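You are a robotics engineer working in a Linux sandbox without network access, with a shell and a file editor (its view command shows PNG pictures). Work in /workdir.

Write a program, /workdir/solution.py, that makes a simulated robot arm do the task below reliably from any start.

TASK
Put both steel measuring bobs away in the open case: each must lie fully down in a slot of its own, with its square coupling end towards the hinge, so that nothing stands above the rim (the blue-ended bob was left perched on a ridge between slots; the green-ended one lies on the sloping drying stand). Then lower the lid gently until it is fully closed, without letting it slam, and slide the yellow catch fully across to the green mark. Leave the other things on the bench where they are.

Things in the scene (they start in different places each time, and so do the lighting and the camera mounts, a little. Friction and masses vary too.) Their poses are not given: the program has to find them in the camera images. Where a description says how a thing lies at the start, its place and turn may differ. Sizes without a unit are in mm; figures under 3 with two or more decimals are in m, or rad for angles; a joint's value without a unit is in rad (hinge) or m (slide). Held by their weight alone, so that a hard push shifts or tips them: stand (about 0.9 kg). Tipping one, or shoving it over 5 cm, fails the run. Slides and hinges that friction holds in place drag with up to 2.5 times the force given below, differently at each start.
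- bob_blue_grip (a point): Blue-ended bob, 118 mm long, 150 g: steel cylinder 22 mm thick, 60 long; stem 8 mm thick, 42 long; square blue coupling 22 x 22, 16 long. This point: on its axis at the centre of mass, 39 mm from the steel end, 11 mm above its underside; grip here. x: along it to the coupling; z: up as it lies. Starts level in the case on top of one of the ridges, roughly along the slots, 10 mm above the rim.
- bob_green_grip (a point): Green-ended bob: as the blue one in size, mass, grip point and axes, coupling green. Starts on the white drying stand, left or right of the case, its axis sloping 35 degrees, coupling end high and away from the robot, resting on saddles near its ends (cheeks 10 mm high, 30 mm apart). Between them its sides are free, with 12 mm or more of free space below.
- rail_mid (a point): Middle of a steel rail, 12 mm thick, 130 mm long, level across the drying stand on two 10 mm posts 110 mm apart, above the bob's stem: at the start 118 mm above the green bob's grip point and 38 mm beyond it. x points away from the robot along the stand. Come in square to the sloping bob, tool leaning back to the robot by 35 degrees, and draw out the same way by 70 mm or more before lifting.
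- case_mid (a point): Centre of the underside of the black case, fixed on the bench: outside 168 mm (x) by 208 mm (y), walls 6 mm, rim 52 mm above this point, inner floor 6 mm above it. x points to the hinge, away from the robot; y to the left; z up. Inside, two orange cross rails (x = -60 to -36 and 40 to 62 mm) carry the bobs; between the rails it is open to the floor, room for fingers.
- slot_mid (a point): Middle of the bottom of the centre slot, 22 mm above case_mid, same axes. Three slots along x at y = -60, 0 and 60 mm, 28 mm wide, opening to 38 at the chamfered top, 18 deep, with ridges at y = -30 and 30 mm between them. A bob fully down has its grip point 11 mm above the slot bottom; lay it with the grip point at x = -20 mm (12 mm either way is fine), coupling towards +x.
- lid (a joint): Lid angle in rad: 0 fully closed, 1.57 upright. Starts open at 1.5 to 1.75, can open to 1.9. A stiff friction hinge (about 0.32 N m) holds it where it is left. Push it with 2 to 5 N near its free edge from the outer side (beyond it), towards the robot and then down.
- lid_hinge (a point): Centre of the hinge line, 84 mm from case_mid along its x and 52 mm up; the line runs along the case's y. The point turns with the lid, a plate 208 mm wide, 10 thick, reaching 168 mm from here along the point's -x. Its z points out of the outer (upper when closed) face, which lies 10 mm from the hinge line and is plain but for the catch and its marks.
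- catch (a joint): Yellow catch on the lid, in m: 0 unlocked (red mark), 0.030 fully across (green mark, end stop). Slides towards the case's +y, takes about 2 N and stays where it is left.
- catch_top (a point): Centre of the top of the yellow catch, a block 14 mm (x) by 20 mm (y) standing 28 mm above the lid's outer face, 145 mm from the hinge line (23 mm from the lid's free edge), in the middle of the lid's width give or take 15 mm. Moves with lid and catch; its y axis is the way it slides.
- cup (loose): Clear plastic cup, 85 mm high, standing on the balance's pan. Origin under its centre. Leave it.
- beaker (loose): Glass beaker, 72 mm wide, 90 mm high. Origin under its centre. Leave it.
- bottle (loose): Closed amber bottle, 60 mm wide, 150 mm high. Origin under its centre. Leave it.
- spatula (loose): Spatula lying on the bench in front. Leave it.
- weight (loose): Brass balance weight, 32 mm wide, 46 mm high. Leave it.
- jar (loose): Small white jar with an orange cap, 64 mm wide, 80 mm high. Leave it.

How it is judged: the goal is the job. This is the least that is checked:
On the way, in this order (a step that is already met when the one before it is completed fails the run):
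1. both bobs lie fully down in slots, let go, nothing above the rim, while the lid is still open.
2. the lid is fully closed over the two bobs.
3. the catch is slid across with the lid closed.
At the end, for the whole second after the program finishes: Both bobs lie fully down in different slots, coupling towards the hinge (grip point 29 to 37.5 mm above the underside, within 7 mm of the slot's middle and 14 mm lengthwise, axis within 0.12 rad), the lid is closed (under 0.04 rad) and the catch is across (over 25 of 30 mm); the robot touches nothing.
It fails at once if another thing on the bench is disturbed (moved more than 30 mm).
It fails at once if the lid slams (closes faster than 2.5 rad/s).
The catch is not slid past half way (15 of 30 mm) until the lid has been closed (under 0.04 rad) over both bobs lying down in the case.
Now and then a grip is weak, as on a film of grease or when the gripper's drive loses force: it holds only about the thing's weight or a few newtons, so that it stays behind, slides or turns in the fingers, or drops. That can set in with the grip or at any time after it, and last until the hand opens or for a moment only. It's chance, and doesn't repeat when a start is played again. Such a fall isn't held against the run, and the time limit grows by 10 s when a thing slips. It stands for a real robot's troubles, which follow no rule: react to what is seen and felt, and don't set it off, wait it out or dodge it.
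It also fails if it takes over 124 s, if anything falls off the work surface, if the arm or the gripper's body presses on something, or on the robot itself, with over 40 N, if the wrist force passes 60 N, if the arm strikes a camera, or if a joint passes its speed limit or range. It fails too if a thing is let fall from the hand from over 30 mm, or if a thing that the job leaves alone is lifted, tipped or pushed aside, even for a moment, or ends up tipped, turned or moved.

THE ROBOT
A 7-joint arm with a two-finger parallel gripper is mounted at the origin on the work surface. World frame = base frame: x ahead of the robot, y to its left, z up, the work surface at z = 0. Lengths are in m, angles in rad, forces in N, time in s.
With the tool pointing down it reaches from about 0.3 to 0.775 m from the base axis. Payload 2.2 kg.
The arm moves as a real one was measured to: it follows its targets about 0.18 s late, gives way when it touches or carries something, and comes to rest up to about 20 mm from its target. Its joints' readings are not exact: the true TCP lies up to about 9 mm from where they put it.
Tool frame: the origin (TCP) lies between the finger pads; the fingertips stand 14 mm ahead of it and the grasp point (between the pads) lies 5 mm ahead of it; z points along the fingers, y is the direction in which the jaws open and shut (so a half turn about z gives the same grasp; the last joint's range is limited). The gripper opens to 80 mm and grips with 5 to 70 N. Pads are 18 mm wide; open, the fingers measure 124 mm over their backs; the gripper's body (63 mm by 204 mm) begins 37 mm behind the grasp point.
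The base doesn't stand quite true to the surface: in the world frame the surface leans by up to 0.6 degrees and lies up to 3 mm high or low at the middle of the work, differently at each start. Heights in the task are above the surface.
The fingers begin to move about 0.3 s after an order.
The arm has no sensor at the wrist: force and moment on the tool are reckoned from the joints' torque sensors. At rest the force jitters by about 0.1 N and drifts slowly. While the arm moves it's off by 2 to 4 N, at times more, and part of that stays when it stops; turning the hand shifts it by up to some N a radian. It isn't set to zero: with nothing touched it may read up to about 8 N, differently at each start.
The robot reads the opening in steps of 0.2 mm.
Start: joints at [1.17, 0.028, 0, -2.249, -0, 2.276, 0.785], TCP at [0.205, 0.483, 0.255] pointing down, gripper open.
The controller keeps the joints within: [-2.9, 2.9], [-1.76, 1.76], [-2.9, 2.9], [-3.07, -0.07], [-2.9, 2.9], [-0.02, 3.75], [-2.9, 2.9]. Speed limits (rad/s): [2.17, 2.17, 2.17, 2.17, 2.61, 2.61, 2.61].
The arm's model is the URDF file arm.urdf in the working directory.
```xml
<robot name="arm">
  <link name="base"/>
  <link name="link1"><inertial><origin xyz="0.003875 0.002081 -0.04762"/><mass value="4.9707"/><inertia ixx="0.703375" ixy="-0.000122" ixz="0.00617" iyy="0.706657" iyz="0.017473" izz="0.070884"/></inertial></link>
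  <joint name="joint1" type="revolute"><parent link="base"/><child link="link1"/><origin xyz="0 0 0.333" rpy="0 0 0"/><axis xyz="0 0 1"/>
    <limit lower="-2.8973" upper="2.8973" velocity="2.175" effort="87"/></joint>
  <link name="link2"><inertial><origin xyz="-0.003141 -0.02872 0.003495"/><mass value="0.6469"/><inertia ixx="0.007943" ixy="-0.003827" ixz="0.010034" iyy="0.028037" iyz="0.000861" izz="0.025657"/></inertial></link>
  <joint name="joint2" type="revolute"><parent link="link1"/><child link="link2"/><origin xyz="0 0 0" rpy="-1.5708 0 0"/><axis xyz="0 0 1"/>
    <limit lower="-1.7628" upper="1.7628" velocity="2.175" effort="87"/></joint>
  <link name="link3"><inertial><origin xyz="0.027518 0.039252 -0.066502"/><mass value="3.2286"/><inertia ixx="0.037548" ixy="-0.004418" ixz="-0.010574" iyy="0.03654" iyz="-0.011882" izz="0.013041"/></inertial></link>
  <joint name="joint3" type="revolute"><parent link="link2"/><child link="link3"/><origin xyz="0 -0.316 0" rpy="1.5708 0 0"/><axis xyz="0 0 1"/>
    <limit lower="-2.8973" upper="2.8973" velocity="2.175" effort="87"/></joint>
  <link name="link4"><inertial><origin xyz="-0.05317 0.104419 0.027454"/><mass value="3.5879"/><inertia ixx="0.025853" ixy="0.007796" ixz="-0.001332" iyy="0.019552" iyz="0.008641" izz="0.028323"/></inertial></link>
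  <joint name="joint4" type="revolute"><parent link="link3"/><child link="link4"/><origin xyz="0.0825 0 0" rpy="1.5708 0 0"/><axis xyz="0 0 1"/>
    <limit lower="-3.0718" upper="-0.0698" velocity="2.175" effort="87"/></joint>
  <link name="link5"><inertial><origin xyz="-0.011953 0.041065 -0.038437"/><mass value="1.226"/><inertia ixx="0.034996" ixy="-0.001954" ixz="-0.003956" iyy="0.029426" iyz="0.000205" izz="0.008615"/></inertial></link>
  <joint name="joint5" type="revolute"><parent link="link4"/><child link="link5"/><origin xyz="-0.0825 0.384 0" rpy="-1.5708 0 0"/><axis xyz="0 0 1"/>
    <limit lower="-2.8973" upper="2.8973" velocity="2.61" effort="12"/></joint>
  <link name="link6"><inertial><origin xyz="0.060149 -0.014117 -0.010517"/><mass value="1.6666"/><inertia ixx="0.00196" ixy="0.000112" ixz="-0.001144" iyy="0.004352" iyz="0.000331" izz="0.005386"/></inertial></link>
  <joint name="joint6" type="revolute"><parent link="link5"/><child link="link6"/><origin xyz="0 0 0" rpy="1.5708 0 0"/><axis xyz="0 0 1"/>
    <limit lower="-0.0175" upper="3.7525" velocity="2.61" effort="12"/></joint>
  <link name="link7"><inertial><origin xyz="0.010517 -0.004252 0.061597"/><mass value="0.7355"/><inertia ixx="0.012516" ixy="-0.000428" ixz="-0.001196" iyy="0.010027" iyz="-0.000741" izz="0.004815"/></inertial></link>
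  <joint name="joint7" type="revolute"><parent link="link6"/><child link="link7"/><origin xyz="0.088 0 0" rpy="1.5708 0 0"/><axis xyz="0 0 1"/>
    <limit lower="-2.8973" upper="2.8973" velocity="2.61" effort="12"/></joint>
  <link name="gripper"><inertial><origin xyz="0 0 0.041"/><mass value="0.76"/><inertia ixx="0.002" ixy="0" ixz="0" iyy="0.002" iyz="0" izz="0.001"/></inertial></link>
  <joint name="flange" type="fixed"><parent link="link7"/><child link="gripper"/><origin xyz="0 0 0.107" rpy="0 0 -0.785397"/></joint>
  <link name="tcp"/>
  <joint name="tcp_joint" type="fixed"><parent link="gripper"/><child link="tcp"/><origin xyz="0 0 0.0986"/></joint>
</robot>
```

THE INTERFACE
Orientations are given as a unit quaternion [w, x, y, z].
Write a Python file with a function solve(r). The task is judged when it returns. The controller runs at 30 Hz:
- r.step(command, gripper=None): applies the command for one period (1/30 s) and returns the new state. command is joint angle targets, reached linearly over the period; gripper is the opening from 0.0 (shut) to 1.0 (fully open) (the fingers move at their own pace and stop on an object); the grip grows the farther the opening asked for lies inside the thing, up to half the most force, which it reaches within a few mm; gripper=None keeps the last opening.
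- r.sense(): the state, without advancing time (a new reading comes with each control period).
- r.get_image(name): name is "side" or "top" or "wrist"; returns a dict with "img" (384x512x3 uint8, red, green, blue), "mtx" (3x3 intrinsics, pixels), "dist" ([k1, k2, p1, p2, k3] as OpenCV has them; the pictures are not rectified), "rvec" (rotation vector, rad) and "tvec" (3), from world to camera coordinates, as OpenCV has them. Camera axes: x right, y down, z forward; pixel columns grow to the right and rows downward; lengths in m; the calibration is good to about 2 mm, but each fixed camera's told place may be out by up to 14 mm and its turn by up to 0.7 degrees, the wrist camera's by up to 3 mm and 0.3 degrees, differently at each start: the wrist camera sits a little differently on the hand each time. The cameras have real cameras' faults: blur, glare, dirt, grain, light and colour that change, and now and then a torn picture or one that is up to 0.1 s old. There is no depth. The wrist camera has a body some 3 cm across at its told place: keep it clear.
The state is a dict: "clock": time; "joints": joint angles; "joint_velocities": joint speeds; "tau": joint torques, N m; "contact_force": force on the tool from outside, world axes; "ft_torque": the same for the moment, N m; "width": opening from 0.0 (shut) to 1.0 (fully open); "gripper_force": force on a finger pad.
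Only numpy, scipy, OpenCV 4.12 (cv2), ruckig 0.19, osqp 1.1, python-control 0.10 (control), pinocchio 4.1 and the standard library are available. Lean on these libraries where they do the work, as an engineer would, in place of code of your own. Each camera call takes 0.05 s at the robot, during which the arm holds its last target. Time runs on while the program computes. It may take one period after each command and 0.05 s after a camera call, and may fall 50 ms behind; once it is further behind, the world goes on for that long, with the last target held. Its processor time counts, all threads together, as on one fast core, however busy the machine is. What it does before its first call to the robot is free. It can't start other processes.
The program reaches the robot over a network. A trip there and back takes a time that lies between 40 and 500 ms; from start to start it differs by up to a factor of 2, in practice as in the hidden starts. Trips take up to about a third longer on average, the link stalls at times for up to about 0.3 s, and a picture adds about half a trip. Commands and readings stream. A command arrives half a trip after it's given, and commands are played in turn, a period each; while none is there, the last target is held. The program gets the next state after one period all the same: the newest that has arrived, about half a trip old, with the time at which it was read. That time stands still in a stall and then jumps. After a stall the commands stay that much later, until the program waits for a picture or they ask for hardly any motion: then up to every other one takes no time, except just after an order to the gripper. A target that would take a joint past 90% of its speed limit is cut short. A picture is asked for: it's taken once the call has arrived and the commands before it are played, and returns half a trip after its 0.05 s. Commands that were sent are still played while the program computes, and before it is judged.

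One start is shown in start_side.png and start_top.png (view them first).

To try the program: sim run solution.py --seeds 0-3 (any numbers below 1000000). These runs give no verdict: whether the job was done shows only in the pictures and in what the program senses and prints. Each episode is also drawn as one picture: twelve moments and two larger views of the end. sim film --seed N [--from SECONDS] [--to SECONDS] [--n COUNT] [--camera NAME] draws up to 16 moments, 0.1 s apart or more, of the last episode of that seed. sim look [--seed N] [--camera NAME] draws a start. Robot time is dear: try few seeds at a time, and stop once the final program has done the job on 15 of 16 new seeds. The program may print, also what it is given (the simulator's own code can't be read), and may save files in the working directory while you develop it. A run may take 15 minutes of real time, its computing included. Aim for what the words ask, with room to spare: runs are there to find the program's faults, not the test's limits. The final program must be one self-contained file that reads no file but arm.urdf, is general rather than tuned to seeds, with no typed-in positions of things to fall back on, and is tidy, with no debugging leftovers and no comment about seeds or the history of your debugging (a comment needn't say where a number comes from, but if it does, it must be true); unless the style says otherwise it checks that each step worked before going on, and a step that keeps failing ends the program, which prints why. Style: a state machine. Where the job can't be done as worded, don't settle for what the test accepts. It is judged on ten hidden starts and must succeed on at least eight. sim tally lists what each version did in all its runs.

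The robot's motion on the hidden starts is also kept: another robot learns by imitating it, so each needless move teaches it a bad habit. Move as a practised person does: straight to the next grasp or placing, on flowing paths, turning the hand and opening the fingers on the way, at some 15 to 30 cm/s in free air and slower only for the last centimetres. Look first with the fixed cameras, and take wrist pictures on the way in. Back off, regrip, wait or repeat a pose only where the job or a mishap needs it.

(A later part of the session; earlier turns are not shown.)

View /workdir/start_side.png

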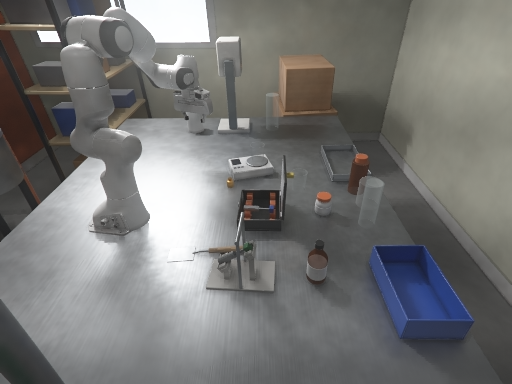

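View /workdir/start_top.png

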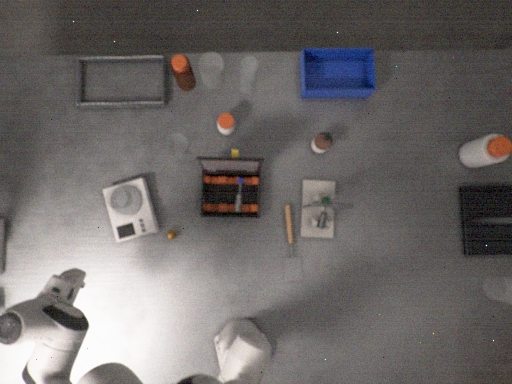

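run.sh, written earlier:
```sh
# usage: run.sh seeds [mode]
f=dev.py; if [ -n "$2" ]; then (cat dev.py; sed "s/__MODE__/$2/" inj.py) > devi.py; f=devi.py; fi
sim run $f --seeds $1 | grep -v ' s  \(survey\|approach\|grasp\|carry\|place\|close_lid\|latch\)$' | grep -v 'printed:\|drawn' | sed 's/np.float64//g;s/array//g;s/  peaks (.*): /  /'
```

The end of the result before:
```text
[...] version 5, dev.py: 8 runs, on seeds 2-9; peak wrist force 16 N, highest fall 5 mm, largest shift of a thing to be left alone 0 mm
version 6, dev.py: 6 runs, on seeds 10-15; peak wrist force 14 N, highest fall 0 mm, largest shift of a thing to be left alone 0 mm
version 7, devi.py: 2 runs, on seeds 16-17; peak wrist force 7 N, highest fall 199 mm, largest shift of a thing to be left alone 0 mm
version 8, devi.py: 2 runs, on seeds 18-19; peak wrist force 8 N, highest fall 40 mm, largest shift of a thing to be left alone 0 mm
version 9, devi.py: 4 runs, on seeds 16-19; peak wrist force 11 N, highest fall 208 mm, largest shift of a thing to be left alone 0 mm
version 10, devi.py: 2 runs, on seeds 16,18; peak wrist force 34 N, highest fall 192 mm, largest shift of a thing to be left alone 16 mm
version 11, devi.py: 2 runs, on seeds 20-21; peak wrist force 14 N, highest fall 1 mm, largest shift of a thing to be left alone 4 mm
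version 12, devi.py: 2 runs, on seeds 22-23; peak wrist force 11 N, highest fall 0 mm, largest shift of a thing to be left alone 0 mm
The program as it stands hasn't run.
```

```bash
cd /workdir && sed -n 338,620p solution.py
```

```bash
cd /workdir && sed -n 620,892p solution.py
```

```bash
cd /workdir && cat tl.py; ls -lt pics | head -5; ls pics | grep look | wc -l
```

```text

def search(cues, poses, spread, keep=3, blur=2.0, reaches=(8, 6, 4, 3, 3), apart=0.006):
    """Refine the most promising candidate poses, some way apart, and return the best fit."""
    middle = np.median(poses, 0)
    scores = sum(edge_scores(v, model_edges(v, model, middle)[::2], poses, blur) for v, model in cues)
    fits = []
    for _ in range(keep):
        best = poses[scores.argmax()]
        fits.append(refine(cues, best, spread, reaches))
        scores[np.abs((poses - best) / [1, 1, 2, 13, 25]).max(1) < apart] = -np.inf
    return max(fits, key=lambda fit: fit.score)


def plan_view(view, image, xs, ys, z):
    """A map of the picture redrawn on the level plane at height z."""
    return sample(image, view.project(grid(xs, ys, [z])).reshape(len(xs), len(ys), 2))


def find_rails(view, xs, ys, yaws):
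    """The case's pose, roughly, from its two orange rails, and how orange they are."""
    cell = xs[1] - xs[0]
    z = 0.5 * (SLOT_BOTTOM + RIDGE_TOP)
    orange = plan_view(view, np.minimum(view.colour("orange"), 0.3) / 0.3, xs, ys, z)
    half = int(0.115 / cell)
    span = np.arange(-half, half + 1) * cell
    best = Fit(None, -np.inf)
    for yaw in yaws:
        x, y, _ = to_local(np.array([0, 0, 0, yaw, 0]), grid(span, span, [0])).T
        soft = [np.clip(0.5 + np.minimum(np.minimum(x - a, b - x), CASE_Y - WALL - abs(y)) / cell, 0, 1) for a, b in RAILS]
        shape = sum(soft).reshape(len(span), -1).astype(np.float32)
        match = cv2.matchTemplate(orange, (shape - shape.mean()) / shape.sum(), cv2.TM_CCORR)
        _, score, _, (j, i) = cv2.minMaxLoc(match)
        if score > best.score:
            best = Fit(np.array([xs[i + half], ys[j + half], 0, yaw, 0]), score)
    return best


def fit_case(view, rough):
    """The case's pose from a wrist picture."""
    span = np.arange(-0.17, 0.17, 0.003)
    start = find_rails(view, rough[0] + span, rough[1] + span, rough[3] + np.arange(-0.09, 0.1, 0.03)).pose
    spread = [0.01, 0.01, 0.01, 0.05, 0]
    shifts = np.arange(-0.008, 0.009, 0.004)
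    poses = start + grid(shifts, shifts, 1.5 * shifts, [-0.025, 0, 0.025], [0])
    fit = search([(view, case_model)], poses, spread, keep=2, blur=3.0)
    # The rim's inner edge is easily taken for its outer one: look around until nothing is better.
    around = grid(np.arange(-8, 9, 2), np.arange(-12, 13, 1.5), np.arange(-15, 16, 3), [0], [0]) / 1000
    for _ in range(3):
        other = search([(view, case_model)], fit.pose + around, spread, keep=5, blur=1.5, reaches=(4, 3, 3), apart=0.0025)
        if other.score < fit.score + 0.01:
            break
        fit = other
    return fit


def poses_behind(view, pixel, heights, yaws, pitches, point):
    """Candidate poses that put a point of the body on the ray through a pixel."""
    height, yaw, pitch = grid(heights, yaws, pitches).T
    return np.c_[view.at_height(pixel, height) - rotation(yaw, pitch) @ point, yaw, pitch]


def find_case(view):
    """The case's rough pose from the top camera."""
    return find_rails(view, np.arange(0.2, 0.9, 0.004), np.arange(-0.5, 0.5, 0.004), np.arange(-0.5, 0.51, 0.04))


def find_stand(view, case):
    """The stand's rough pose from the top camera: plate, rail and bob are each
    matched on a plan view at their own height."""
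    cell, half = 0.004, 40
    xs, ys = np.arange(0.1, 0.9, cell), np.arange(-0.72, 0.72, cell)
    grey = cv2.log(view.image.mean(2) + 25)
    (x0, x1), y = PLATE_X, PLATE_Y
    plate = np.concatenate([line([x, -y, 0], [x, y, 0], 0.002) for x in (x0, x1)]
                           + [line([x0, s, 0], [x1, s, 0], 0.002) for s in (-y, y)])
    rail = np.concatenate([line([RAIL_X + s, -RAIL_HALF, 0], [RAIL_X + s, RAIL_HALF, 0], 0.002) for s in (-0.006, 0.006)])
    body = np.concatenate([line([-0.035, s, 0], [0.015, s, 0], 0.002) for s in (-0.012, 0.012)])
    layers = []
    for edges, z, weight in ((plate, PLATE_Z, 1.0), (rail, RAIL_Z, 0.6), (body, 0.0, 0.3)):
        plan = plan_view(view, grey, xs, ys, STAND_HEIGHT + z)
        gx, gy = cv2.Sobel(plan, -1, 0, 1, scale=1 / 8), cv2.Sobel(plan, -1, 1, 0, scale=1 / 8)
        energy = gx * gx + gy * gy
        energy += 6 * np.median(energy[::4, ::4]) + 5e-5
        field = cv2.merge([(gx * gx - gy * gy) / energy, 2 * gx * gy / energy])
        layers.append((edges, cv2.split(cv2.GaussianBlur(field, (0, 0), 0.8)), weight))
    coupling = rotation(0.0, SLOPE) @ COUPLING
    green = plan_view(view, cv2.GaussianBlur(view.colour("green"), (0, 0), 1.5), xs, ys, STAND_HEIGHT + coupling[2])
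    green = 0.3 * np.minimum(green / 0.15, 1)

    def shifted(image, point):
        i, j = np.rint(point[:2] / cell).astype(int) + half
        return image[i:i + len(xs) - 2 * half, j:j + len(ys) - 2 * half]

    inner = grid(xs[half:-half], ys[half:-half], [0])
    beside = (abs(to_local(case, inner)[:, 1]) > CASE_Y + PLATE_Y).reshape(len(xs) - 2 * half, -1)
    best = Fit(None, -np.inf)
    for yaw in np.arange(-0.54, 0.55, 0.06):
        turn = rotation(yaw, 0.0).T
        total = shifted(green, coupling @ turn).copy()
        for edges, field, weight in layers:
            turned = edges[::4] @ turn
            tx, ty, _ = 1000 * (turned[:, 1] - turned[:, 0]).T
            for part, gains in zip(field, (ty * ty - tx * tx, -2 * tx * ty)):
                for point, gain in zip(turned[:, 0], gains * weight / len(turned)):
                    cv2.scaleAdd(shifted(part, point), gain, total, total)
        _, score, _, (j, i) = cv2.minMaxLoc(total * beside)
        if score > best.score:
            best = Fit(np.array([xs[i + half], ys[j + half], STAND_HEIGHT, yaw, 0]), score)
    return best


def on_lid(angle, radius, height, y=0.0):
    """In the case's frame, the point at a radius from the hinge and a height above the lid's outer face."""
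    out = LID_THICKNESS + height
    return np.stack([CASE_X - radius * np.cos(angle) + out * np.sin(angle), y + 0 * angle,
                     RIM + radius * np.sin(angle) + out * np.cos(angle)], -1)


def find_lid_angle(view, case):
    """The open lid's angle from where the top camera sees the catch, or None."""
    angle, y = grid(np.arange(1.35, 1.95, 0.01), np.arange(-0.03, 0.021, 0.002)).T
    pixels = view.project(to_world(case, on_lid(angle, CATCH_RADIUS + 0.007, CATCH_HEIGHT / 2, y)))
    yellow = sample(cv2.GaussianBlur(view.colour("yellow"), (0, 0), 1.5), pixels[None])[0]
    return angle[yellow.argmax()] if yellow.max() > 0.05 else None


def find_bob_on_rails(view, colour, case):
    """Fit a bob that lies across both rails, or return None. One picture says little
    about height, so each end is put on the ridge or in the slot that is under it."""
    pixel = view.blob(colour, to_world(case, grid([0.02, 0.075], [-0.09, 0.09], [RIDGE_TOP, RIM])), 2 * BOB_RADIUS)
    if pixel is None:
        return None
    cues = bob_cues(view, colour)
    r, g, b = cv2.split(view.image)
    steel = cv2.log(np.maximum(2 * cv2.min(cv2.min(r, g), b) - cv2.max(cv2.max(r, g), b), 0) + 25)
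    body = np.vstack([grid(np.linspace(-0.035, 0.018, 14), np.linspace(-0.01, 0.01, 11), [0]),
                      grid(np.linspace(0.025, 0.055, 8), np.linspace(-0.003, 0.003, 4), [0])])
    feet = np.array([[STEEL_END + 0.012, 0, 0], COUPLING])
    heights, yaws = np.full(2, SEAT_Z + 0.009), case[3] + np.arange(-0.6, 0.61, 0.01)
    for _ in range(2):
        poses = poses_behind(view, pixel, [case[2] + heights[1]], yaws, np.diff(heights) / distance(*feet), COUPLING)
        brightest = poses[sample(steel, view.project(to_world(poses, body))).sum(1).argmax()]
        slid = np.array([offset(brightest, x) for x in np.arange(-0.012, 0.009, 0.001)])
        fit = search(cues, slid, [0.001, 0.001, 0, 0.003, 0], keep=1, blur=1.0, reaches=(4, 3))
        x, y, _ = to_local(case, to_world(fit.pose, feet)).T
        in_slot = abs(y - SLOT_PITCH * np.round(y / SLOT_PITCH)) < 0.012
        heights = BOB_RADIUS + np.where(in_slot, SLOT_BOTTOM, RIDGE_TOP)
    return fit if RAILS[1][0] - 0.006 < x[1] < CASE_X - WALL - 0.006 else None


def find_bob(views, colour, pixel, floor):
    """Fit a bob lying any way round, its coupling seen in a pixel of the first view."""
    poses = poses_behind(views[0], pixel, floor + np.arange(BOB_RADIUS, 0.14, 0.01),
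                         np.arange(-np.pi, np.pi, 0.06), np.arange(-0.6, 0.91, 0.3), COUPLING)
    poses = poses[poses[:, 2] - abs(STEEL_END * np.sin(poses[:, 4])) > floor + 0.005]
    cues = [cue for view in views for cue in bob_cues(view, colour)]
    fit = search(cues, poses, [0.01, 0.01, 0.01, 0.1, 0.1], keep=6, blur=3.0)
    if fit.pose[2] < floor + 0.018 and abs(fit.pose[4]) < 0.12:
        fit = refine(cues, np.r_[fit.pose[:2], floor + BOB_RADIUS, fit.pose[3], 0], [0.005, 0.005, 0, 0.05, 0], (5, 3))
    return fit


def fit_stand(view, rough):
    """Fit the stand with the green bob on it, by edges alone if glare hides the green."""
    coupling = rotation(0.0, SLOPE) @ COUPLING
    pixel = view.blob("green", to_world(rough, coupling + grid(*[[-0.04, 0.04]] * 3)), 2 * BOB_RADIUS)
    if pixel is None:
        shifts = np.arange(-0.032, 0.033, 0.004)
        poses = rough + grid(shifts, shifts, [-0.008, 0, 0.008], [-0.06, 0, 0.06], [0])
    else:
        heights = STAND_HEIGHT + coupling[2] + np.arange(-0.016, 0.021, 0.004)
        poses = poses_behind(view, pixel, heights, rough[3] + np.arange(-0.24, 0.25, 0.03), [0], coupling)
    cues, spread = [(view, stand_model)], [0.01, 0.01, 0.01, 0.1, 0]
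    first = search(cues, poses, spread, blur=3.0)
    shifts = np.arange(-0.006, 0.0061, 0.002)
    poses = first.pose + grid(shifts, shifts / 2, shifts, [-0.02, 0, 0.02], [0])
    return search(cues, poses, spread, blur=1.5, reaches=(4, 3, 3), apart=0.0025)


def find_catch(view, case):
    """The catch's place along the closed lid's y axis, or None."""
    top = on_lid(0.0, CATCH_RADIUS, CATCH_HEIGHT)
    pixel = view.blob("yellow", to_world(case, top + grid([-0.02, 0.02], [-0.04, 0.04], [0])), 2 * CATCH_HALF)
    return None if pixel is None else to_local(case, view.at_height(pixel, case[2] + top[2] - 0.007))[1]


# ------------------------------------------------------------------ motion

FAST, MEDIUM, SLOW, TOUCH = 0.28, 0.15, 0.06, 0.025  # m/s
TURN_RATE = 1.1                                      # rad/s


def smooth_path(start, legs, blend=0.45):
    """Poses, one a period, along legs of (pose, speed), with corners and ends
    rounded over `blend` seconds."""
    poses, times = [start], [0.0]
    for pose, speed in legs:
        change = pose - poses[-1]
        times.append(times[-1] + max(np.linalg.norm(change[:3]) / speed, np.linalg.norm(change[3:]) / TURN_RATE, 1e-3))
        poses.append(pose)
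    window = np.hanning(int(blend / DT) + 2)[1:-1]
    clock = np.arange(1 - len(window), np.ceil(times[-1] / DT) + len(window)) * DT
    return np.stack([np.convolve(np.interp(clock, times, column), window / window.sum(), "valid")
                     for column in np.transpose(poses)], 1)


def clearance(path, obstacles, side, opening, holding=False):
    """The least distance between the hand and any obstacle point along a path;
    negative where they overlap."""
    finger = FINGER_BOXES + [0, opening / 2, 0]
    boxes = np.sort([*BODY_BOXES, *finger, *finger * [1, -1, 1], CAMERA_BOX * [side, side, 1]] + [HELD_BOX] * holding, 1)
    local = ((obstacles - path[:, None, :3]) @ rotation(path[:, 3], path[:, 4]))[:, :, None]
    gaps = np.maximum(boxes[:, 0] - local, local - boxes[:, 1])
    return (np.linalg.norm(np.maximum(gaps, 0), axis=-1) + np.minimum(gaps.max(-1), 0)).min()


class Failure(Exception):
    """The job cannot go on."""


class Arm:
    """Follows paths of the grasp point. The arm is springy and its joints stick, so
    each target leads the wanted posture by the torque it needs over the stiffness."""

    # Fitted to logged motion.
    JOINT_STIFFNESS = np.diag([40.0, 30, 50, 25, 35, 25, 10])
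    TOOL_STIFFNESS = np.diag([400.0, 400, 400, 15, 15, 15])
    JOINT_DAMPING = np.diag([4.0, 6, 5, 5, 3, 2, 1])
    TOOL_DAMPING = np.diag([37.0, 37, 37, 2, 2, 2])
    FRICTION = np.array([0.75, 0.8, 0.5, 1.1, 0.8, 0.65, 0.45])
    BIAS = np.array([-0.35, -0.6, 0.0, 0.0, 0.0, 0.1, 0.0])
    SAG_FORCE = 2.8
    BOB_WEIGHT = 1.5

    LEVER = np.array([1, 1, 1, 0.15, 0.15, 0.15])
    EFFORT = np.array([1, 1, 1, 1, 0.6, 0.6, 0.5])
    PLAINNESS = np.array([0, 0, 3.0, 0, 1.0, 0, 0])
    TOP_SPEED = 0.6 * np.array([2.17, 2.17, 2.17, 2.17, 2.61, 2.61, 2.61])

    def __init__(self, robot):
        self.model = pin.buildModelFromUrdf("arm.urdf")
        self.data = self.model.createData()
        self.tcp = self.model.getFrameId("tcp")
        self.low, self.high = self.model.lowerPositionLimit + 0.045, self.model.upperPositionLimit - 0.045
        self.robot = robot
        self.state = robot.sense()
        self.joints = np.array(self.state["joints"])
        self.face(FAR)
        self.forces = deque([self.state["contact_force"]], 3)
        self.heading = np.zeros(7)
        self.load = 0.0
        self.opening = FULL_OPENING
        self.holding = False
        self.held_at = None  # where the hand last had something between its fingers

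    def face(self, side):
        """Choose on which side of the hand's pose the camera is to be from now on."""
        self.side = side
        self.neutral = np.pi / 4 - np.pi * (side == NEAR)
        self.pose = self.pose_of(self.joints)

    def kinematics(self, joints):
        """Place and turn of the hand, and the Jacobian at the TCP."""
        jacobian = pin.computeFrameJacobian(self.model, self.data, joints, self.tcp, pin.LOCAL_WORLD_ALIGNED)
        frame = pin.updateFramePlacement(self.model, self.data, self.tcp)
        return frame.translation + GRASP_AHEAD * frame.rotation[:, 2], frame.rotation * [self.side, -self.side, -1], jacobian

    def pose_of(self, joints):
        place, turn, _ = self.kinematics(joints)
        about = joints[0] + joints[2] - joints[4] - joints[6] + self.neutral
        yaw = about + wrap(np.arctan2(-turn[0, 1], turn[1, 1]) - about)
        return np.r_[place, yaw, np.arctan2(turn[2, 0], turn[2, 2])]

    def measured(self):
        return self.pose_of(np.array(self.state["joints"]))

    def width(self):
        return self.state["width"] * FULL_OPENING

    def force(self):
        return np.median(self.forces, 0)

    def misses(self, postures, poses):
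```

```text
    def misses(self, postures, poses):
        """Errors of postures against poses, and their Jacobians, angles weighted by a lever."""
        errors, jacobians = np.empty((len(poses), 6)), np.empty((len(poses), 6, 7))
        for i, (q, pose, wanted) in enumerate(zip(postures, poses, rotation(poses[:, 3], poses[:, 4]))):
            place, turn, jacobians[i] = self.kinematics(q)
            errors[i, :3], errors[i, 3:] = pose[:3] - place, pin.log3(wanted @ turn.T)
        return errors * self.LEVER, jacobians * self.LEVER[:, None]

    def reach(self, postures, poses, rounds):
        """Move each posture onto its pose, sparing joints near their limits; also returns the errors."""
        for _ in range(rounds):
            errors, jacobians = self.misses(postures, poses)
            jacobians *= np.clip(np.minimum(postures - self.low, self.high - postures) / 0.04, 0.02, 1)[:, None]
            back = jacobians.transpose(0, 2, 1)
            step = back @ np.linalg.solve(jacobians @ back + 1e-3 * np.eye(6), errors[..., None])
            postures = np.clip(postures + np.clip(step[..., 0], -0.3, 0.3), self.low, self.high)
        return postures, errors

    def ease(self, postures, poses, spacing):
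        """Optimise a chain of postures through poses for little joint travel, room
        to the joints' limits and a plain final posture; returns it and its cost."""
        n = len(poses)
        difference = np.kron(np.eye(n) - np.eye(n, k=-1), np.diag(self.EFFORT)) / np.sqrt(spacing)
        bending = difference.T @ difference
        plain = np.zeros((n, 7))
        plain[-1] = self.PLAINNESS * (6 if abs(poses[-1, 4]) < 0.4 else 1)
        for weight in np.geomspace(2e3, 2e5, 10):
            errors, jacobians = self.misses(postures, poses)
            crowding = np.maximum(postures - self.high + 0.13, 0) - np.maximum(self.low + 0.13 - postures, 0)
            travel = difference @ (postures - self.joints).ravel()
            back = weight * jacobians.transpose(0, 2, 1)
            hessian = bending + block_diag(*(back @ jacobians)) + np.diag((300 * (crowding != 0) + plain + 1).ravel())
            downhill = ((back @ errors[..., None])[..., 0] - 300 * crowding - plain * postures).ravel() - difference.T @ travel
            step = solveh_banded([np.r_[np.zeros(k), np.diag(hessian, k)] for k in range(7, -1, -1)], downhill)
            postures = postures + step.reshape(n, 7) / max(np.abs(step).max() / 0.5, 1)
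        return postures, travel @ travel + weight * (errors ** 2).sum() + 300 * (crowding ** 2).sum() + (plain * postures ** 2).sum()

    def joint_path(self, path, then=None):
        """Joint angles along a path, chosen so that the pose `then` can follow it, or None.
        A long move may swing the elbow out or turn the wrist, whichever is easier."""
        whole = path if then is None else np.vstack([path, then])
        along = np.r_[0, np.cumsum(np.linalg.norm(np.diff(whole, axis=0) * self.LEVER[:5], axis=1) + 1e-7)]
        knots = np.linspace(0, along[-1], int(np.clip(along[-1] / 0.03, 3, 18)))
        poses = np.stack([np.interp(knots[1:], along, column) for column in whole.T], 1)
        ends = [self.joints]
        if along[-1] > 0.25:
            bearing = np.arctan2(whole[-1, 1], whole[-1, 0])
            aside = bearing - whole[-1, 3]
            ends += [[bearing + elbow, 0.5, -elbow, -2.3, wrist, 2.7, self.neutral + aside - wrist]
                     for elbow, wrist in np.sign(aside) * np.array([(0, 0), (1.0, 0), (0, -1.5)])]
        ends = self.reach(np.array(ends), poses[[-1] * len(ends)], 12)[0]
        share = knots[1:, None] / knots[-1]
        chain = min((self.ease(self.joints + share * (end - self.joints), poses, max(knots[1], 0.005)) for end in ends),
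                    key=lambda result: result[1])[0]
        guide = CubicSpline(knots, np.vstack([self.joints, chain]), bc_type="natural")(along)
        postures, errors = self.reach(guide, whole, 3)
        exact = abs(errors[len(path) - 1:, :3]).max() < 0.002
        flipped = abs(whole[-1, 4]) < 0.4 and postures[-1, 5] > np.pi and abs(postures[-1, 4]) > 1.5
        return postures[:len(path)] if exact and not flipped and abs(errors).max() < 0.01 else None

    def plan(self, path, then=None):
        """Rows of joint angles and pose, one a period, slowed where a joint would be
        too fast; None if the arm cannot follow the path."""
        postures = self.joint_path(path, then)
        if postures is None:
            return None
        haste = (np.abs(np.diff(postures, axis=0)) / DT / self.TOP_SPEED).max(1)
        clock = np.r_[0, np.cumsum(uniform_filter1d(maximum_filter1d(np.maximum(haste, 1), 9), 9))]
        return CubicSpline(clock, np.c_[postures, path])(np.linspace(0, clock[-1], round(clock[-1]) + 1))

    def command(self, joints, speed, acceleration):
        self.heading = np.clip(self.heading + np.clip((joints - self.joints) / 0.001, -0.7, 0.7), -1, 1)
        self.load += np.clip(self.BOB_WEIGHT * self.holding - self.load, -0.3, 0.3)
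        self.joints = joints
        jacobian = self.kinematics(joints)[2]
        stiffness = self.JOINT_STIFFNESS + jacobian.T @ self.TOOL_STIFFNESS @ jacobian
        damping = self.JOINT_DAMPING + jacobian.T @ self.TOOL_DAMPING @ jacobian
        inertia = pin.rnea(self.model, self.data, joints, speed, acceleration).copy()
        inertia -= pin.computeGeneralizedGravity(self.model, self.data, joints)
        torque = (inertia + damping @ speed + self.FRICTION * self.heading + self.BIAS
                  + (self.SAG_FORCE + self.load) * jacobian[2])
        target = np.clip(joints + np.linalg.solve(stiffness, torque), self.low - 0.03, self.high + 0.03)
        self.state = self.robot.step(target, self.opening / FULL_OPENING)
        self.forces.append(self.state["contact_force"])
        if self.holding and self.width() > 0.018:
            self.held_at = self.measured()

    def follow(self, table, stop=None, fingers=None):
        """Play a plan, braking early if stop() turns true; returns whether it ran to
        the end. fingers(pose, seconds left) may give the opening to order on the way."""
        speeds = np.gradient(np.pad(table[:, :7], ((1, 1), (0, 0)), "edge"), DT, axis=0)
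        accelerations = uniform_filter1d(np.gradient(speeds, DT, axis=0), 3, axis=0)
        table = np.c_[table, speeds[1:-1], accelerations[1:-1]]
        rate, phase, braking = 1.0, 0.0, False
        while phase < len(table) - 1 and rate > 0:
            phase = min(phase + rate, len(table) - 1)
            i = min(int(phase), len(table) - 2)
            row = table[i] + (phase - i) * (table[i + 1] - table[i])
            self.pose = row[7:12]
            if fingers:
                self.opening = fingers(self.pose, (len(table) - 1 - phase) * DT)
            self.command(row[:7], rate * row[12:19], rate ** 2 * row[19:])
            braking = braking or bool(stop and stop())
            rate -= 0.15 * braking
        self.hold(DT)
        return not braking

    def move(self, legs, **options):
        table = self.plan(smooth_path(self.pose, legs))
        if table is None:
            raise Failure(f"the arm cannot reach {legs[-1][0].round(3)}")
        return self.follow(table, **options)

    def hold(self, seconds, until=None):
        """Stay put for a time, or until a condition is met; returns whether it was."""
        for _ in range(round(seconds / DT)):
            if until and until():
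                return True
            self.command(self.joints, np.zeros(7), np.zeros(7))
        return False

    def look(self, camera="wrist"):
        self.hold(2 * DT)
        view = View(self.robot.get_image(camera))
        self.state = self.robot.sense()
        return view


# --------------------------------------------------------------------- job

WIDE, READY, NARROW, STRADDLE = 0.060, 0.044, 0.031, 0.054  # finger openings
PUSH_RADIUS = 0.150                                         # of the fingertips on the lid
GOOD_BOB, GOOD_STRAY = 0.28, 0.40                           # least edge scores
GOOD_CASE, GOOD_STAND = 0.45, 0.28
FIRM_GRIP = 12.0                                            # N
TRIES = 4

Grip = namedtuple("Grip", "pose outward side opening")


def lean_for(side, slope=0.0):
    """How far the hand leans back from square to a bob of this slope."""
    if side == NEAR:
        return 0.0
    return STAND_LEAN if slope > 0.4 else CASE_LEAN


def plain_grip(bob, side, opening=READY):
    """The grip on a bob's grip point, coming in square to its axis."""
    return Grip(offset(bob, pitch=bob[4] + lean_for(side, bob[4])), offset(bob, z=1.0) - bob, side, opening)


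class Job:
    """The state machine: each state is a method that returns the next state."""

    def __init__(self, robot):
        self.arm = Arm(robot)
        self.case = self.stand = self.lid_angle = None
        self.colour = self.bob = None  # the bob being dealt with, and where it was last
        self.grip = None               # how it is to be taken
        self.look_again = None         # the state that found it
        self.fetched = {"blue"}        # the bobs that ought to be in the case by now
        self.slots = {}                # colour: slot, of the bobs seen lying fully down
        self.way_out = []              # legs with which the next move has to begin
        self.setbacks = Counter()

    def run(self):
        state = self.survey
        while state:
            self.say(state.__name__)
            state = state()
        self.say("done: both bobs are in the case, the lid is closed and the catch is across")

    def say(self, text):
        print(f"{self.arm.state['clock']:5.1f} s  {text}")

    def setback(self, reason):
        """Note that a step went wrong, and return how often it has."""
        self.say(f"  {reason}")
        self.setbacks[reason] += 1
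        if self.setbacks[reason] >= TRIES:
            raise Failure(f"{reason} ({TRIES} times)")
        return self.setbacks[reason]

    # Geometry.

    def stand_points(self):
        edges = [line([RAIL_X, -RAIL_HALF, RAIL_Z], [RAIL_X, RAIL_HALF, RAIL_Z], 0.015)]
        edges += [line([RAIL_X, y, -0.06], [RAIL_X, y, RAIL_Z + 0.015], 0.015) for y in (-POST_Y - 0.005, POST_Y + 0.005)]
        edges += [line([x, y, -0.06], [x, y, top], 0.015) for x, top in ((-0.03, -0.015), (0.065, 0.05)) for y in (-0.02, 0.02)]
        return to_world(self.stand, np.concatenate(edges)[:, 0])

    def lid_points(self):
        radius, y = grid([0.04, 0.07, 0.1, 0.135, LID_LENGTH], np.linspace(-CASE_Y, CASE_Y, 9)).T
        return to_world(self.case, on_lid(self.lid_angle + 0 * y, radius, -LID_THICKNESS, y))

    def case_points(self):
        """The rim, the ridges and the bobs that lie in slots."""
        x, y = CASE_X - WALL / 2, CASE_Y - WALL / 2
        edges = [line([s * x, -y, RIM], [s * x, y, RIM], 0.01) for s in (-1, 1)]
        edges += [line([-x, s * y, RIM], [x, s * y, RIM], 0.01) for s in (-1, 1)]
        ridges = grid(np.ravel(RAILS), np.add.outer([-0.09, -0.03, 0.03, 0.09], [-0.01, 0, 0.01]).ravel(), [RIDGE_TOP])
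        edges += [line([SEAT_X + STEEL_END, y, SEAT_Z + 0.008], [SEAT_X + BOB_TIP, y, SEAT_Z + 0.008], 0.01)
                  for slot in self.slots.values() for y in (slot * SLOT_PITCH - 0.008, slot * SLOT_PITCH + 0.008)]
        return to_world(self.case, np.vstack([np.concatenate(edges)[:, 0], ridges]))

    def obstacles(self, low=True):
        """Points on what the hand must keep clear of; the case itself matters only low down."""
        return np.vstack([self.stand_points(), self.lid_points()] + [self.case_points()] * low)

    def slot_of(self, bob):
        """The slot (-1, 0 or 1) in which a bob on the rails lies fully down, or None."""
        grip, coupling = to_local(self.case, to_world(bob, [[0, 0, 0], COUPLING]))
        slot = int(np.clip(round(coupling[1] / SLOT_PITCH), -1, 1))
        errors = np.r_[grip - [SEAT_X, slot * SLOT_PITCH, SEAT_Z], coupling[1] - slot * SLOT_PITCH]
        return slot if (abs(errors) < [0.011, 0.007, 0.003, 0.006]).all() else None

    def free_seat(self):
        """Where the bob is to lie: in the middle slot, else in the one on the stand's
        side unless the hand would come close to the stand there."""
        side = np.sign(to_local(self.case, self.stand[:3])[1])
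        seats = [offset(self.case, SEAT_X, slot * SLOT_PITCH, SEAT_Z)
                 for slot in (0, side, -side) if slot not in self.slots.values()]
        return max(seats, key=lambda seat: min(clearance(seat[None], self.stand_points(), FAR, READY), 0.03))

    def choose_grip(self, bob, sides):
        """The grip nearest to the plain one for which the hand has room. Failing that,
        one that only brushes something, which the arm's give takes up; else None."""
        obstacles = self.obstacles()
        bearing = np.arctan2(bob[1], bob[0])
        options = grid([READY, NARROW], [0, 0.007, -0.007, 0.014, -0.014, -0.022], [0, 0.003, 0.006], [0, 0.15, -0.15, 0.3, -0.3])
        options = options[np.argsort(abs(options - options[0]) @ [150, 400, 1000, 30], kind="stable")]
        best, most = None, -0.003
        for side in sides:
            aside = wrap(bob[3] - bearing - 0.8 * side) + 0.8 * side
            if not -1.7 < side * aside < 3.3:  # beyond the last joint's range
                continue
            for opening, along, up, tilt in options:
                square = offset(bob, along, 0, up, bob[4] + tilt)
                square[3] = bearing + aside
                grip = plain_grip(square, side, opening)
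                room = clearance(grip.pose + np.outer([0, 0.015, 0.03, 0.05], grip.outward), obstacles, side, opening)
                if room > 0.002:
                    return grip
                if room > most:
                    best, most = grip, room
        return best

    def laying_pose(self, seat, hand, bob):
        """The hand's pose that puts a bob, held like this, on its seat, as nearly as
        the rim and the near rail allow."""
        pose = offset(seat, pitch=np.clip(hand[4] - bob[4], lean_for(self.arm.side) - 0.05, 0.25))
        pose[:3] -= rotation(*pose[3:]) @ to_local(hand, bob[:3])
        behind = to_local(seat, pose[:3])[0]
        return offset(offset(pose, pitch=0.0), max(-behind - 0.004, 0), pitch=pose[4])

    def lid_pose(self, angle):
        """The upright hand astride the catch, the near edge of its fingertips on the lid."""
        x, y, z = on_lid(angle, PUSH_RADIUS, 0.0, -CATCH_Y)
        return offset(self.case, x + PAD_HALF, y, z + TIP_AHEAD)

    # Moving and feeling.

    def travel(self, goal, way_in=(), then=None, stop=None, fingers=None):
        """Leave by the pending way out, go to a pose and on along a way in, bowing the path
        and righting the hand only as far as the stand, the lid and the joints require.
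        Unless told otherwise, the fingers open on the way."""
        arm, obstacles = self.arm, self.obstacles(low=False)
        way_out, self.way_out = self.way_out, []
        start = way_out[-1][0] if way_out else arm.pose
        share = np.linspace(0, 1, 21)[:, None]
        change = goal - start
        arches = grid([0, -0.03, -0.06], [0, 0.25 * change[1]], [0, 0.03, 0.06, 0.1, 0.15], [0], [0, -0.6 * abs(change[4])])
```

```text
from show import *
g=pickle.load(open('d/g0.pkl','rb'))['top']; ims=[]
for s in range(100,160):
    v=View(dict(g,img=cv2.imread(f'pics/look_{s}.png')[...,::-1].copy())); c=find_case(v); st=find_stand(v,c.pose); lid=find_lid_angle(v,c.pose)
    im=v.image.copy(); u,w=v.project(st.pose[:3]).astype(int); im2=cv2.GaussianBlur(im,(0,0),12); m=np.zeros(im.shape[:2],np.float32); m[max(w-55,0):w+40,max(u-50,0):u+50]=1; m=cv2.GaussianBlur(m,(0,0),4)[...,None]
    other=find_stand(View(dict(g,img=(im*(1-m)+im2*m).astype(np.uint8))),c.pose)
    print(s,c.pose[[0,1,3]].round(2),'%.2f'%c.score,st.pose[[0,1,3]].round(2),'%.2f other %.2f'%(st.score,other.score),lid and round(lid,2))
    o=cv2.imread(f'pics/look_{s}.png')
    for p in v.project(np.vstack([to_world(st.pose,stand_frame_model(to_local(st.pose,v.centre))[::2,0]),to_world(c.pose,case_model(to_local(c.pose,v.centre))[::3,0])])): o[int(p[1]+.5),int(p[0]+.5)]=(0,0,255)
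    ims.append(o[125:265,85:400])
sheet(ims,6)
total 78236
-rw-r--r-- 1 agent agent  263723 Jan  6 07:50 look_74.png
-rw-r--r-- 1 agent agent  195387 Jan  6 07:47 look_73.png
-rw-r--r-- 1 agent agent  182278 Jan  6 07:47 look_72.png
-rw-r--r-- 1 agent agent  191070 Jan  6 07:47 look_71.png
74
```

```bash
cd /workdir && cmp pics/look_14.png pics/look_74.png; sed -i 's/range(100,160)/range(14,74)/' tl.py && OMP_NUM_THREADS=1 python3 tl.py
```

```bash
cd /workdir && sh run.sh 24-25
```

```text
14 [ 0.56  0.01 -0.18] 0.58 [ 0.52 -0.39  0.06] 1.35 other 0.52 1.64
15 [ 0.47 -0.14  0.02] 0.54 [ 0.54  0.27 -0.12] 1.02 other 0.51 1.67
16 [ 0.46 -0.03 -0.1 ] 0.61 [ 0.37 -0.42  0.  ] 1.19 other 0.49 1.73
17 [ 0.55 -0.11  0.18] 0.51 [ 0.58 -0.41 -0.3 ] 1.11 other 0.52 1.77
18 [ 0.54 -0.03 -0.18] 0.59 [ 0.58  0.3  -0.12] 0.94 other 0.63 1.78
19 [ 0.45  0.08 -0.02] 0.56 [ 0.43 -0.39  0.06] 1.43 other 0.54 1.76
20 [ 0.54 -0.14  0.02] 0.48 [ 0.46 -0.39 -0.18] 1.39 other 0.52 1.74
21 [ 0.49 -0.02  0.1 ] 0.54 [0.41 0.24 0.  ] 1.16 other 0.56 1.72
22 [ 0.56 -0.06 -0.1 ] 0.53 [ 0.42  0.28 -0.36] 1.04 other 0.53 1.73
23 [ 0.46  0.13 -0.14] 0.53 [0.42 0.4  0.3 ] 0.89 other 0.68 1.68
24 [ 0.57 -0.06 -0.02] 0.58 [ 0.47 -0.45 -0.12] 1.37 other 0.54 1.73
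25 [ 0.47 -0.14  0.06] 0.53 [0.54 0.38 0.06] 1.16 other 0.67 1.58
26 [ 0.58  0.03 -0.22] 0.59 [ 0.56  0.26 -0.36] 1.20 other 0.60 1.63
27 [ 0.51 -0.15  0.06] 0.54 [ 0.37 -0.39 -0.06] 1.30 other 0.48 1.66
28 [0.48 0.03 0.06] 0.53 [ 0.5   0.35 -0.06] 1.02 other 0.60 1.51
29 [0.52 0.02 0.14] 0.59 [ 0.55 -0.32 -0.18] 0.99 other 0.52 1.77
30 [ 0.59 -0.01  0.22] 0.53 [0.53 0.42 0.12] 0.70 other 0.63 1.56
31 [ 0.51 -0.07 -0.1 ] 0.58 [0.41 0.25 0.  ] 1.14 other 0.61 1.54
32 [ 0.55  0.09 -0.14] 0.58 [0.53 0.31 0.18] 0.90 other 0.65 1.58
33 [ 0.56  0.01 -0.14] 0.56 [ 0.48 -0.25  0.12] 1.26 other 0.50 1.56
34 [ 0.49 -0.02  0.06] 0.55 [0.44 0.39 0.12] 1.06 other 0.56 1.72
35 [0.51 0.04 0.02] 0.53 [0.41 0.4  0.24] 0.90 other 0.59 1.74
36 [ 0.58  0.03 -0.14] 0.58 [ 0.56 -0.3   0.06] 1.22 other 0.54 1.55
37 [ 0.55  0.02 -0.14] 0.50 [ 0.56  0.36 -0.18] 1.04 other 0.53 1.59
38 [0.46 0.11 0.1 ] 0.56 [ 0.38 -0.46 -0.06] 1.42 other 0.52 1.71
39 [ 0.6   0.02 -0.14] 0.59 [ 0.46 -0.28  0.18] 1.25 other 0.58 1.73
40 [0.56 0.03 0.22] 0.60 [ 0.45  0.29 -0.18] 1.06 other 0.68 1.67
41 [0.46 0.08 0.14] 0.58 [ 0.46 -0.35 -0.18] 1.21 other 0.71 1.58
42 [ 0.57  0.03 -0.06] 0.56 [ 0.54 -0.44 -0.12] 1.12 other 0.77 1.68
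43 [ 0.44 -0.14  0.18] 0.58 [ 0.56 -0.34 -0.06] 1.20 other 0.49 1.53
44 [ 0.55  0.03 -0.06] 0.54 [ 0.41  0.29 -0.3 ] 1.06 other 0.59 1.62
45 [ 0.6  -0.05 -0.18] 0.50 [ 0.58 -0.31  0.18] 1.37 other 0.50 1.66
46 [0.54 0.03 0.18] 0.57 [0.37 0.36 0.18] 1.16 other 0.56 1.74
47 [0.48 0.06 0.02] 0.61 [ 0.52 -0.32  0.42] 1.33 other 0.51 1.72
48 [ 0.6  -0.01  0.1 ] 0.53 [ 0.45 -0.36 -0.06] 1.29 other 0.55 1.58
49 [ 0.52 -0.03  0.22] 0.52 [ 0.47 -0.44 -0.3 ] 1.28 other 0.68 1.76
50 [ 0.53  0.04 -0.06] 0.58 [ 0.58 -0.4   0.3 ] 1.25 other 0.51 1.52
51 [0.6  0.04 0.06] 0.56 [0.53 0.32 0.12] 0.92 other 0.59 1.63
52 [ 0.58 -0.06  0.18] 0.52 [ 0.56  0.35 -0.24] 1.32 other 0.54 1.69
53 [ 0.52 -0.09 -0.26] 0.55 [ 0.58  0.29 -0.3 ] 1.34 other 0.50 1.73
54 [ 0.6  -0.1  -0.14] 0.47 [0.58 0.26 0.12] 0.65 other 0.62 1.57
55 [ 0.56  0.1  -0.18] 0.61 [ 0.44 -0.44 -0.18] 1.13 other 0.44 1.69
56 [ 0.54 -0.07  0.22] 0.46 [ 0.5   0.2  -0.18] 1.11 other 0.64 1.67
57 [ 0.51 -0.09  0.06] 0.57 [ 0.48 -0.35  0.  ] 1.30 other 0.56 1.57
58 [ 0.51  0.03 -0.18] 0.47 [ 0.36 -0.29  0.06] 1.48 other 0.63 1.61
59 [ 0.42 -0.06 -0.14] 0.56 [ 0.54 -0.3   0.3 ] 1.25 other 0.55 1.61
60 [ 0.45 -0.08 -0.1 ] 0.53 [ 0.51 -0.37 -0.18] 1.05 other 0.70 1.7
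61 [0.48 0.02 0.02] 0.51 [ 0.48  0.26 -0.06] 0.98 other 0.56 1.66
62 [0.44 0.04 0.1 ] 0.51 [ 0.36 -0.41 -0.24] 1.33 other 0.59 1.59
63 [ 0.54 -0.08  0.06] 0.52 [ 0.48 -0.46  0.06] 1.29 other 0.61 1.58
64 [ 0.49 -0.03 -0.1 ] 0.59 [ 0.36 -0.33 -0.06] 1.23 other 0.51 1.75
65 [0.55 0.02 0.02] 0.58 [ 0.42 -0.39 -0.18] 0.90 other 0.53 1.61
66 [ 0.55 -0.1   0.06] 0.53 [0.44 0.26 0.3 ] 1.05 other 0.61 1.53
67 [0.49 0.04 0.1 ] 0.55 [0.5  0.37 0.18] 1.06 other 0.58 1.61
68 [ 0.46 -0.1  -0.18] 0.54 [0.42 0.48 0.18] 0.94 other 0.43 1.7
69 [0.54 0.14 0.02] 0.52 [ 0.56 -0.34 -0.06] 1.25 other 0.57 1.8
70 [ 0.46 -0.12 -0.18] 0.55 [ 0.54 -0.34  0.06] 1.21 other 0.49 1.56
71 [ 0.56  0.11 -0.18] 0.57 [0.44 0.32 0.  ] 1.04 other 0.53 1.6
72 [0.57 0.1  0.02] 0.55 [ 0.41 -0.47 -0.24] 1.37 other 0.61 1.64
73 [ 0.48 -0.08 -0.1 ] 0.54 [0.52 0.22 0.  ] 1.34 other 0.57 1.71
```

```text
seed 24: ran (33.27 s, 0.94 s of it while the program computed)
  {'wrist_N': 14.95, 'joint_speed': 0.6}
      0.0 s    case [0.464 0.092 0.    0.02  0.   ] 0.49, stand [0.48  0.428 0.087 0.24  0.   ] 0.88, lid 1.68
      0.0 s  inspect
      3.4 s    case [0.4768 0.0733 0.0052 0.0111 0.    ] 0.65
      3.4 s    blue 0.52
      3.4 s    off seat -1: [-2.8 34.4 18.  26.7]
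      5.5 s    grip 0.0212 33.7 err [-1.3 -0.8  0.1] rel [0. 0. 0.] 0.00 0.044
      7.5 s    release err [-1.1 -0.1  0.1]
      7.5 s  inspect
      9.1 s    case [0.4767 0.0726 0.0057 0.0129 0.    ] 0.73
      9.1 s    blue 0.54
      9.1 s    off seat 0: [-0.7  0.3  0.  -0.4]
      9.1 s  view_stand
     11.6 s    stand [0.4885 0.414  0.0951 0.2166 0.    ] 0.39 bob [-0.6 -0.1  0.  -3.9  3.2] 0.59
     13.5 s    grip 0.0212 35.0 err [-0.5 -1.   0.1] rel [0. 0. 0.] 0.00 0.044
     14.6 s  dropped
     14.6 s    the green bob slipped out
     15.5 s  view_stand
     16.6 s    stand [0.4883 0.4137 0.0952 0.2184 0.    ] 0.40 bob [-0.3 -0.1 -0.6 -1.4  0.4] 0.58
     18.6 s    grip 0.0212 34.9 err [-0.7 -0.5 -0.2] rel [0. 0. 0.] 0.00 0.044
     22.3 s    release err [-0.6  0.8 -0.3]
     22.3 s  inspect
     24.0 s    case [0.4767 0.0727 0.0054 0.0136 0.    ] 0.67
     24.0 s    blue 0.5
     24.0 s    off seat 0: [-0.3  0.2  0.  -0.5]
     24.0 s    green 0.54
     24.0 s    off seat 1: [ 1.8 -1.6  0.  -0.9]
     28.6 s    lid err [-0.9  0.6 -1.4] [-4.5  1.5 20.1]
     31.8 s    catch 0.01649504278345433
     31.8 s  done: both bobs are in the case, the lid is closed and the catch is across
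    rec 4779
seed 25: ran (40.7 s, 1.58 s of it while the program computed)
  {'wrist_N': 13.18, 'joint_speed': 0.61}
      0.0 s    case [ 0.528 -0.108  0.    -0.06   0.   ] 0.55, stand [0.412 0.412 0.087 0.18  0.   ] 1.03, lid 1.59
      0.0 s  inspect
      3.6 s    case [ 0.5514 -0.1114  0.0065 -0.0508  0.    ] 0.64
      3.6 s    blue 0.42
      3.6 s    off seat -1: [ 4.5 29.8 18.  28.4]
      5.6 s    grip 0.0212 34.7 err [-2.   0.9  0.1] rel [0. 0. 0.] 0.00 0.044
      6.5 s  dropped
      6.5 s    the blue bob slipped out
      7.4 s  inspect
      9.0 s    case [ 0.5518 -0.1117  0.0065 -0.0494  0.    ] 0.80
      9.0 s    blue 0.11
      9.0 s    the blue bob is not on the rails
      9.0 s  seek
     10.5 s    rough [ 0.55  -0.165  0.032  0.753  0.002]
     12.9 s    fine (([ 0.55 , -0.164,  0.033,  0.809,  0.277]), (0.57))
     16.0 s    grip 0.0204 33.0 err [ 0.7  1.8 -1.7] rel [-7.  0.  6.] 0.00 0.031
     19.2 s    release err [0.5 0.6 1.8]
     19.2 s  inspect
     20.8 s    case [ 0.5518 -0.1119  0.0063 -0.0498  0.    ] 0.79
     20.8 s    blue 0.43
     20.8 s    off seat 0: [ 4.4  2.7 -0.  -0.2]
     20.8 s  view_stand
     24.0 s    stand [0.4242 0.4258 0.0897 0.2143 0.    ] 0.52 bob [-1.5 -0.1  2.3 -2.2  7.6] 0.62
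     25.9 s    grip 0.0210 35.0 err [-0.5 -0.8 -0.2] rel [0. 0. 0.] 0.00 0.044
     30.1 s    release err [-1.9  1.  -2.4]
     30.1 s  inspect
     31.7 s    case [ 0.5518 -0.1117  0.0064 -0.0491  0.    ] 0.73
     31.7 s    blue 0.4
     31.7 s    off seat 0: [4.2 2.9 0.  0. ]
     31.7 s    green 0.36
     31.7 s    off seat 1: [ 1.4  1.  -0.   1.7]
     36.0 s    lid err [-3.8  1.4 -1.5] [-6.4  2.8 12.9]
     39.3 s    catch 0.01762737101615649
     39.3 s  done: both bobs are in the case, the lid is closed and the catch is across
    rec 19247
2 run
```

View /workdir/pics/a.png

```bash
cd /workdir && ls -t pics | head -4; sim tally | tail -3
```

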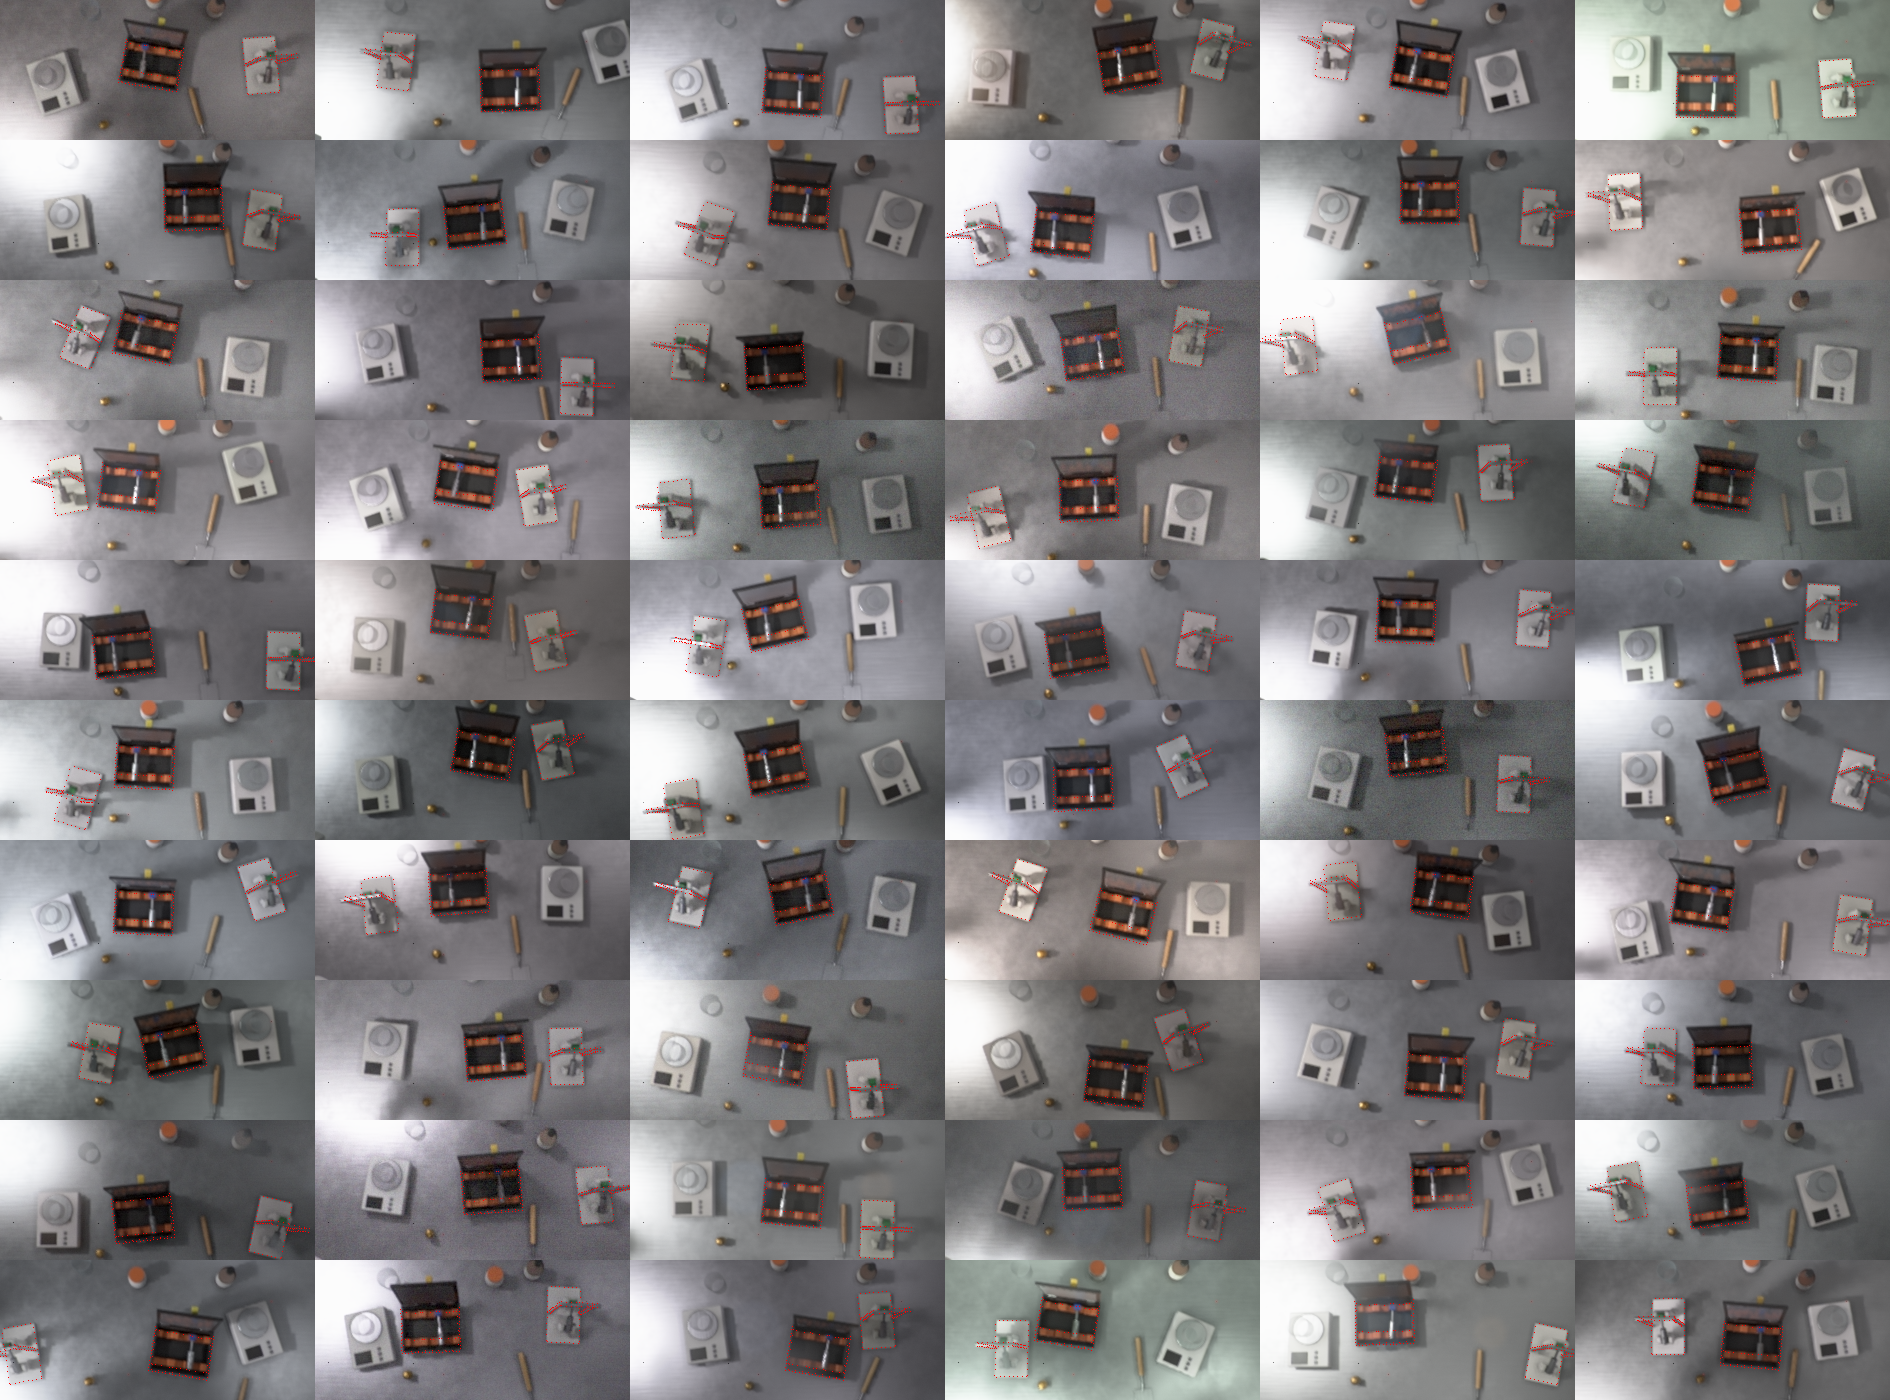

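```text
film_50_25.png
film_50_24.png
a.png
look_74.png
version 12, devi.py: 2 runs, on seeds 22-23; peak wrist force 11 N, highest fall 0 mm, largest shift of a thing to be left alone 0 mm
version 13, dev.py: 2 runs, on seeds 24-25; peak wrist force 15 N, highest fall 6 mm, largest shift of a thing to be left alone 0 mm
The program as it stands hasn't run.
```

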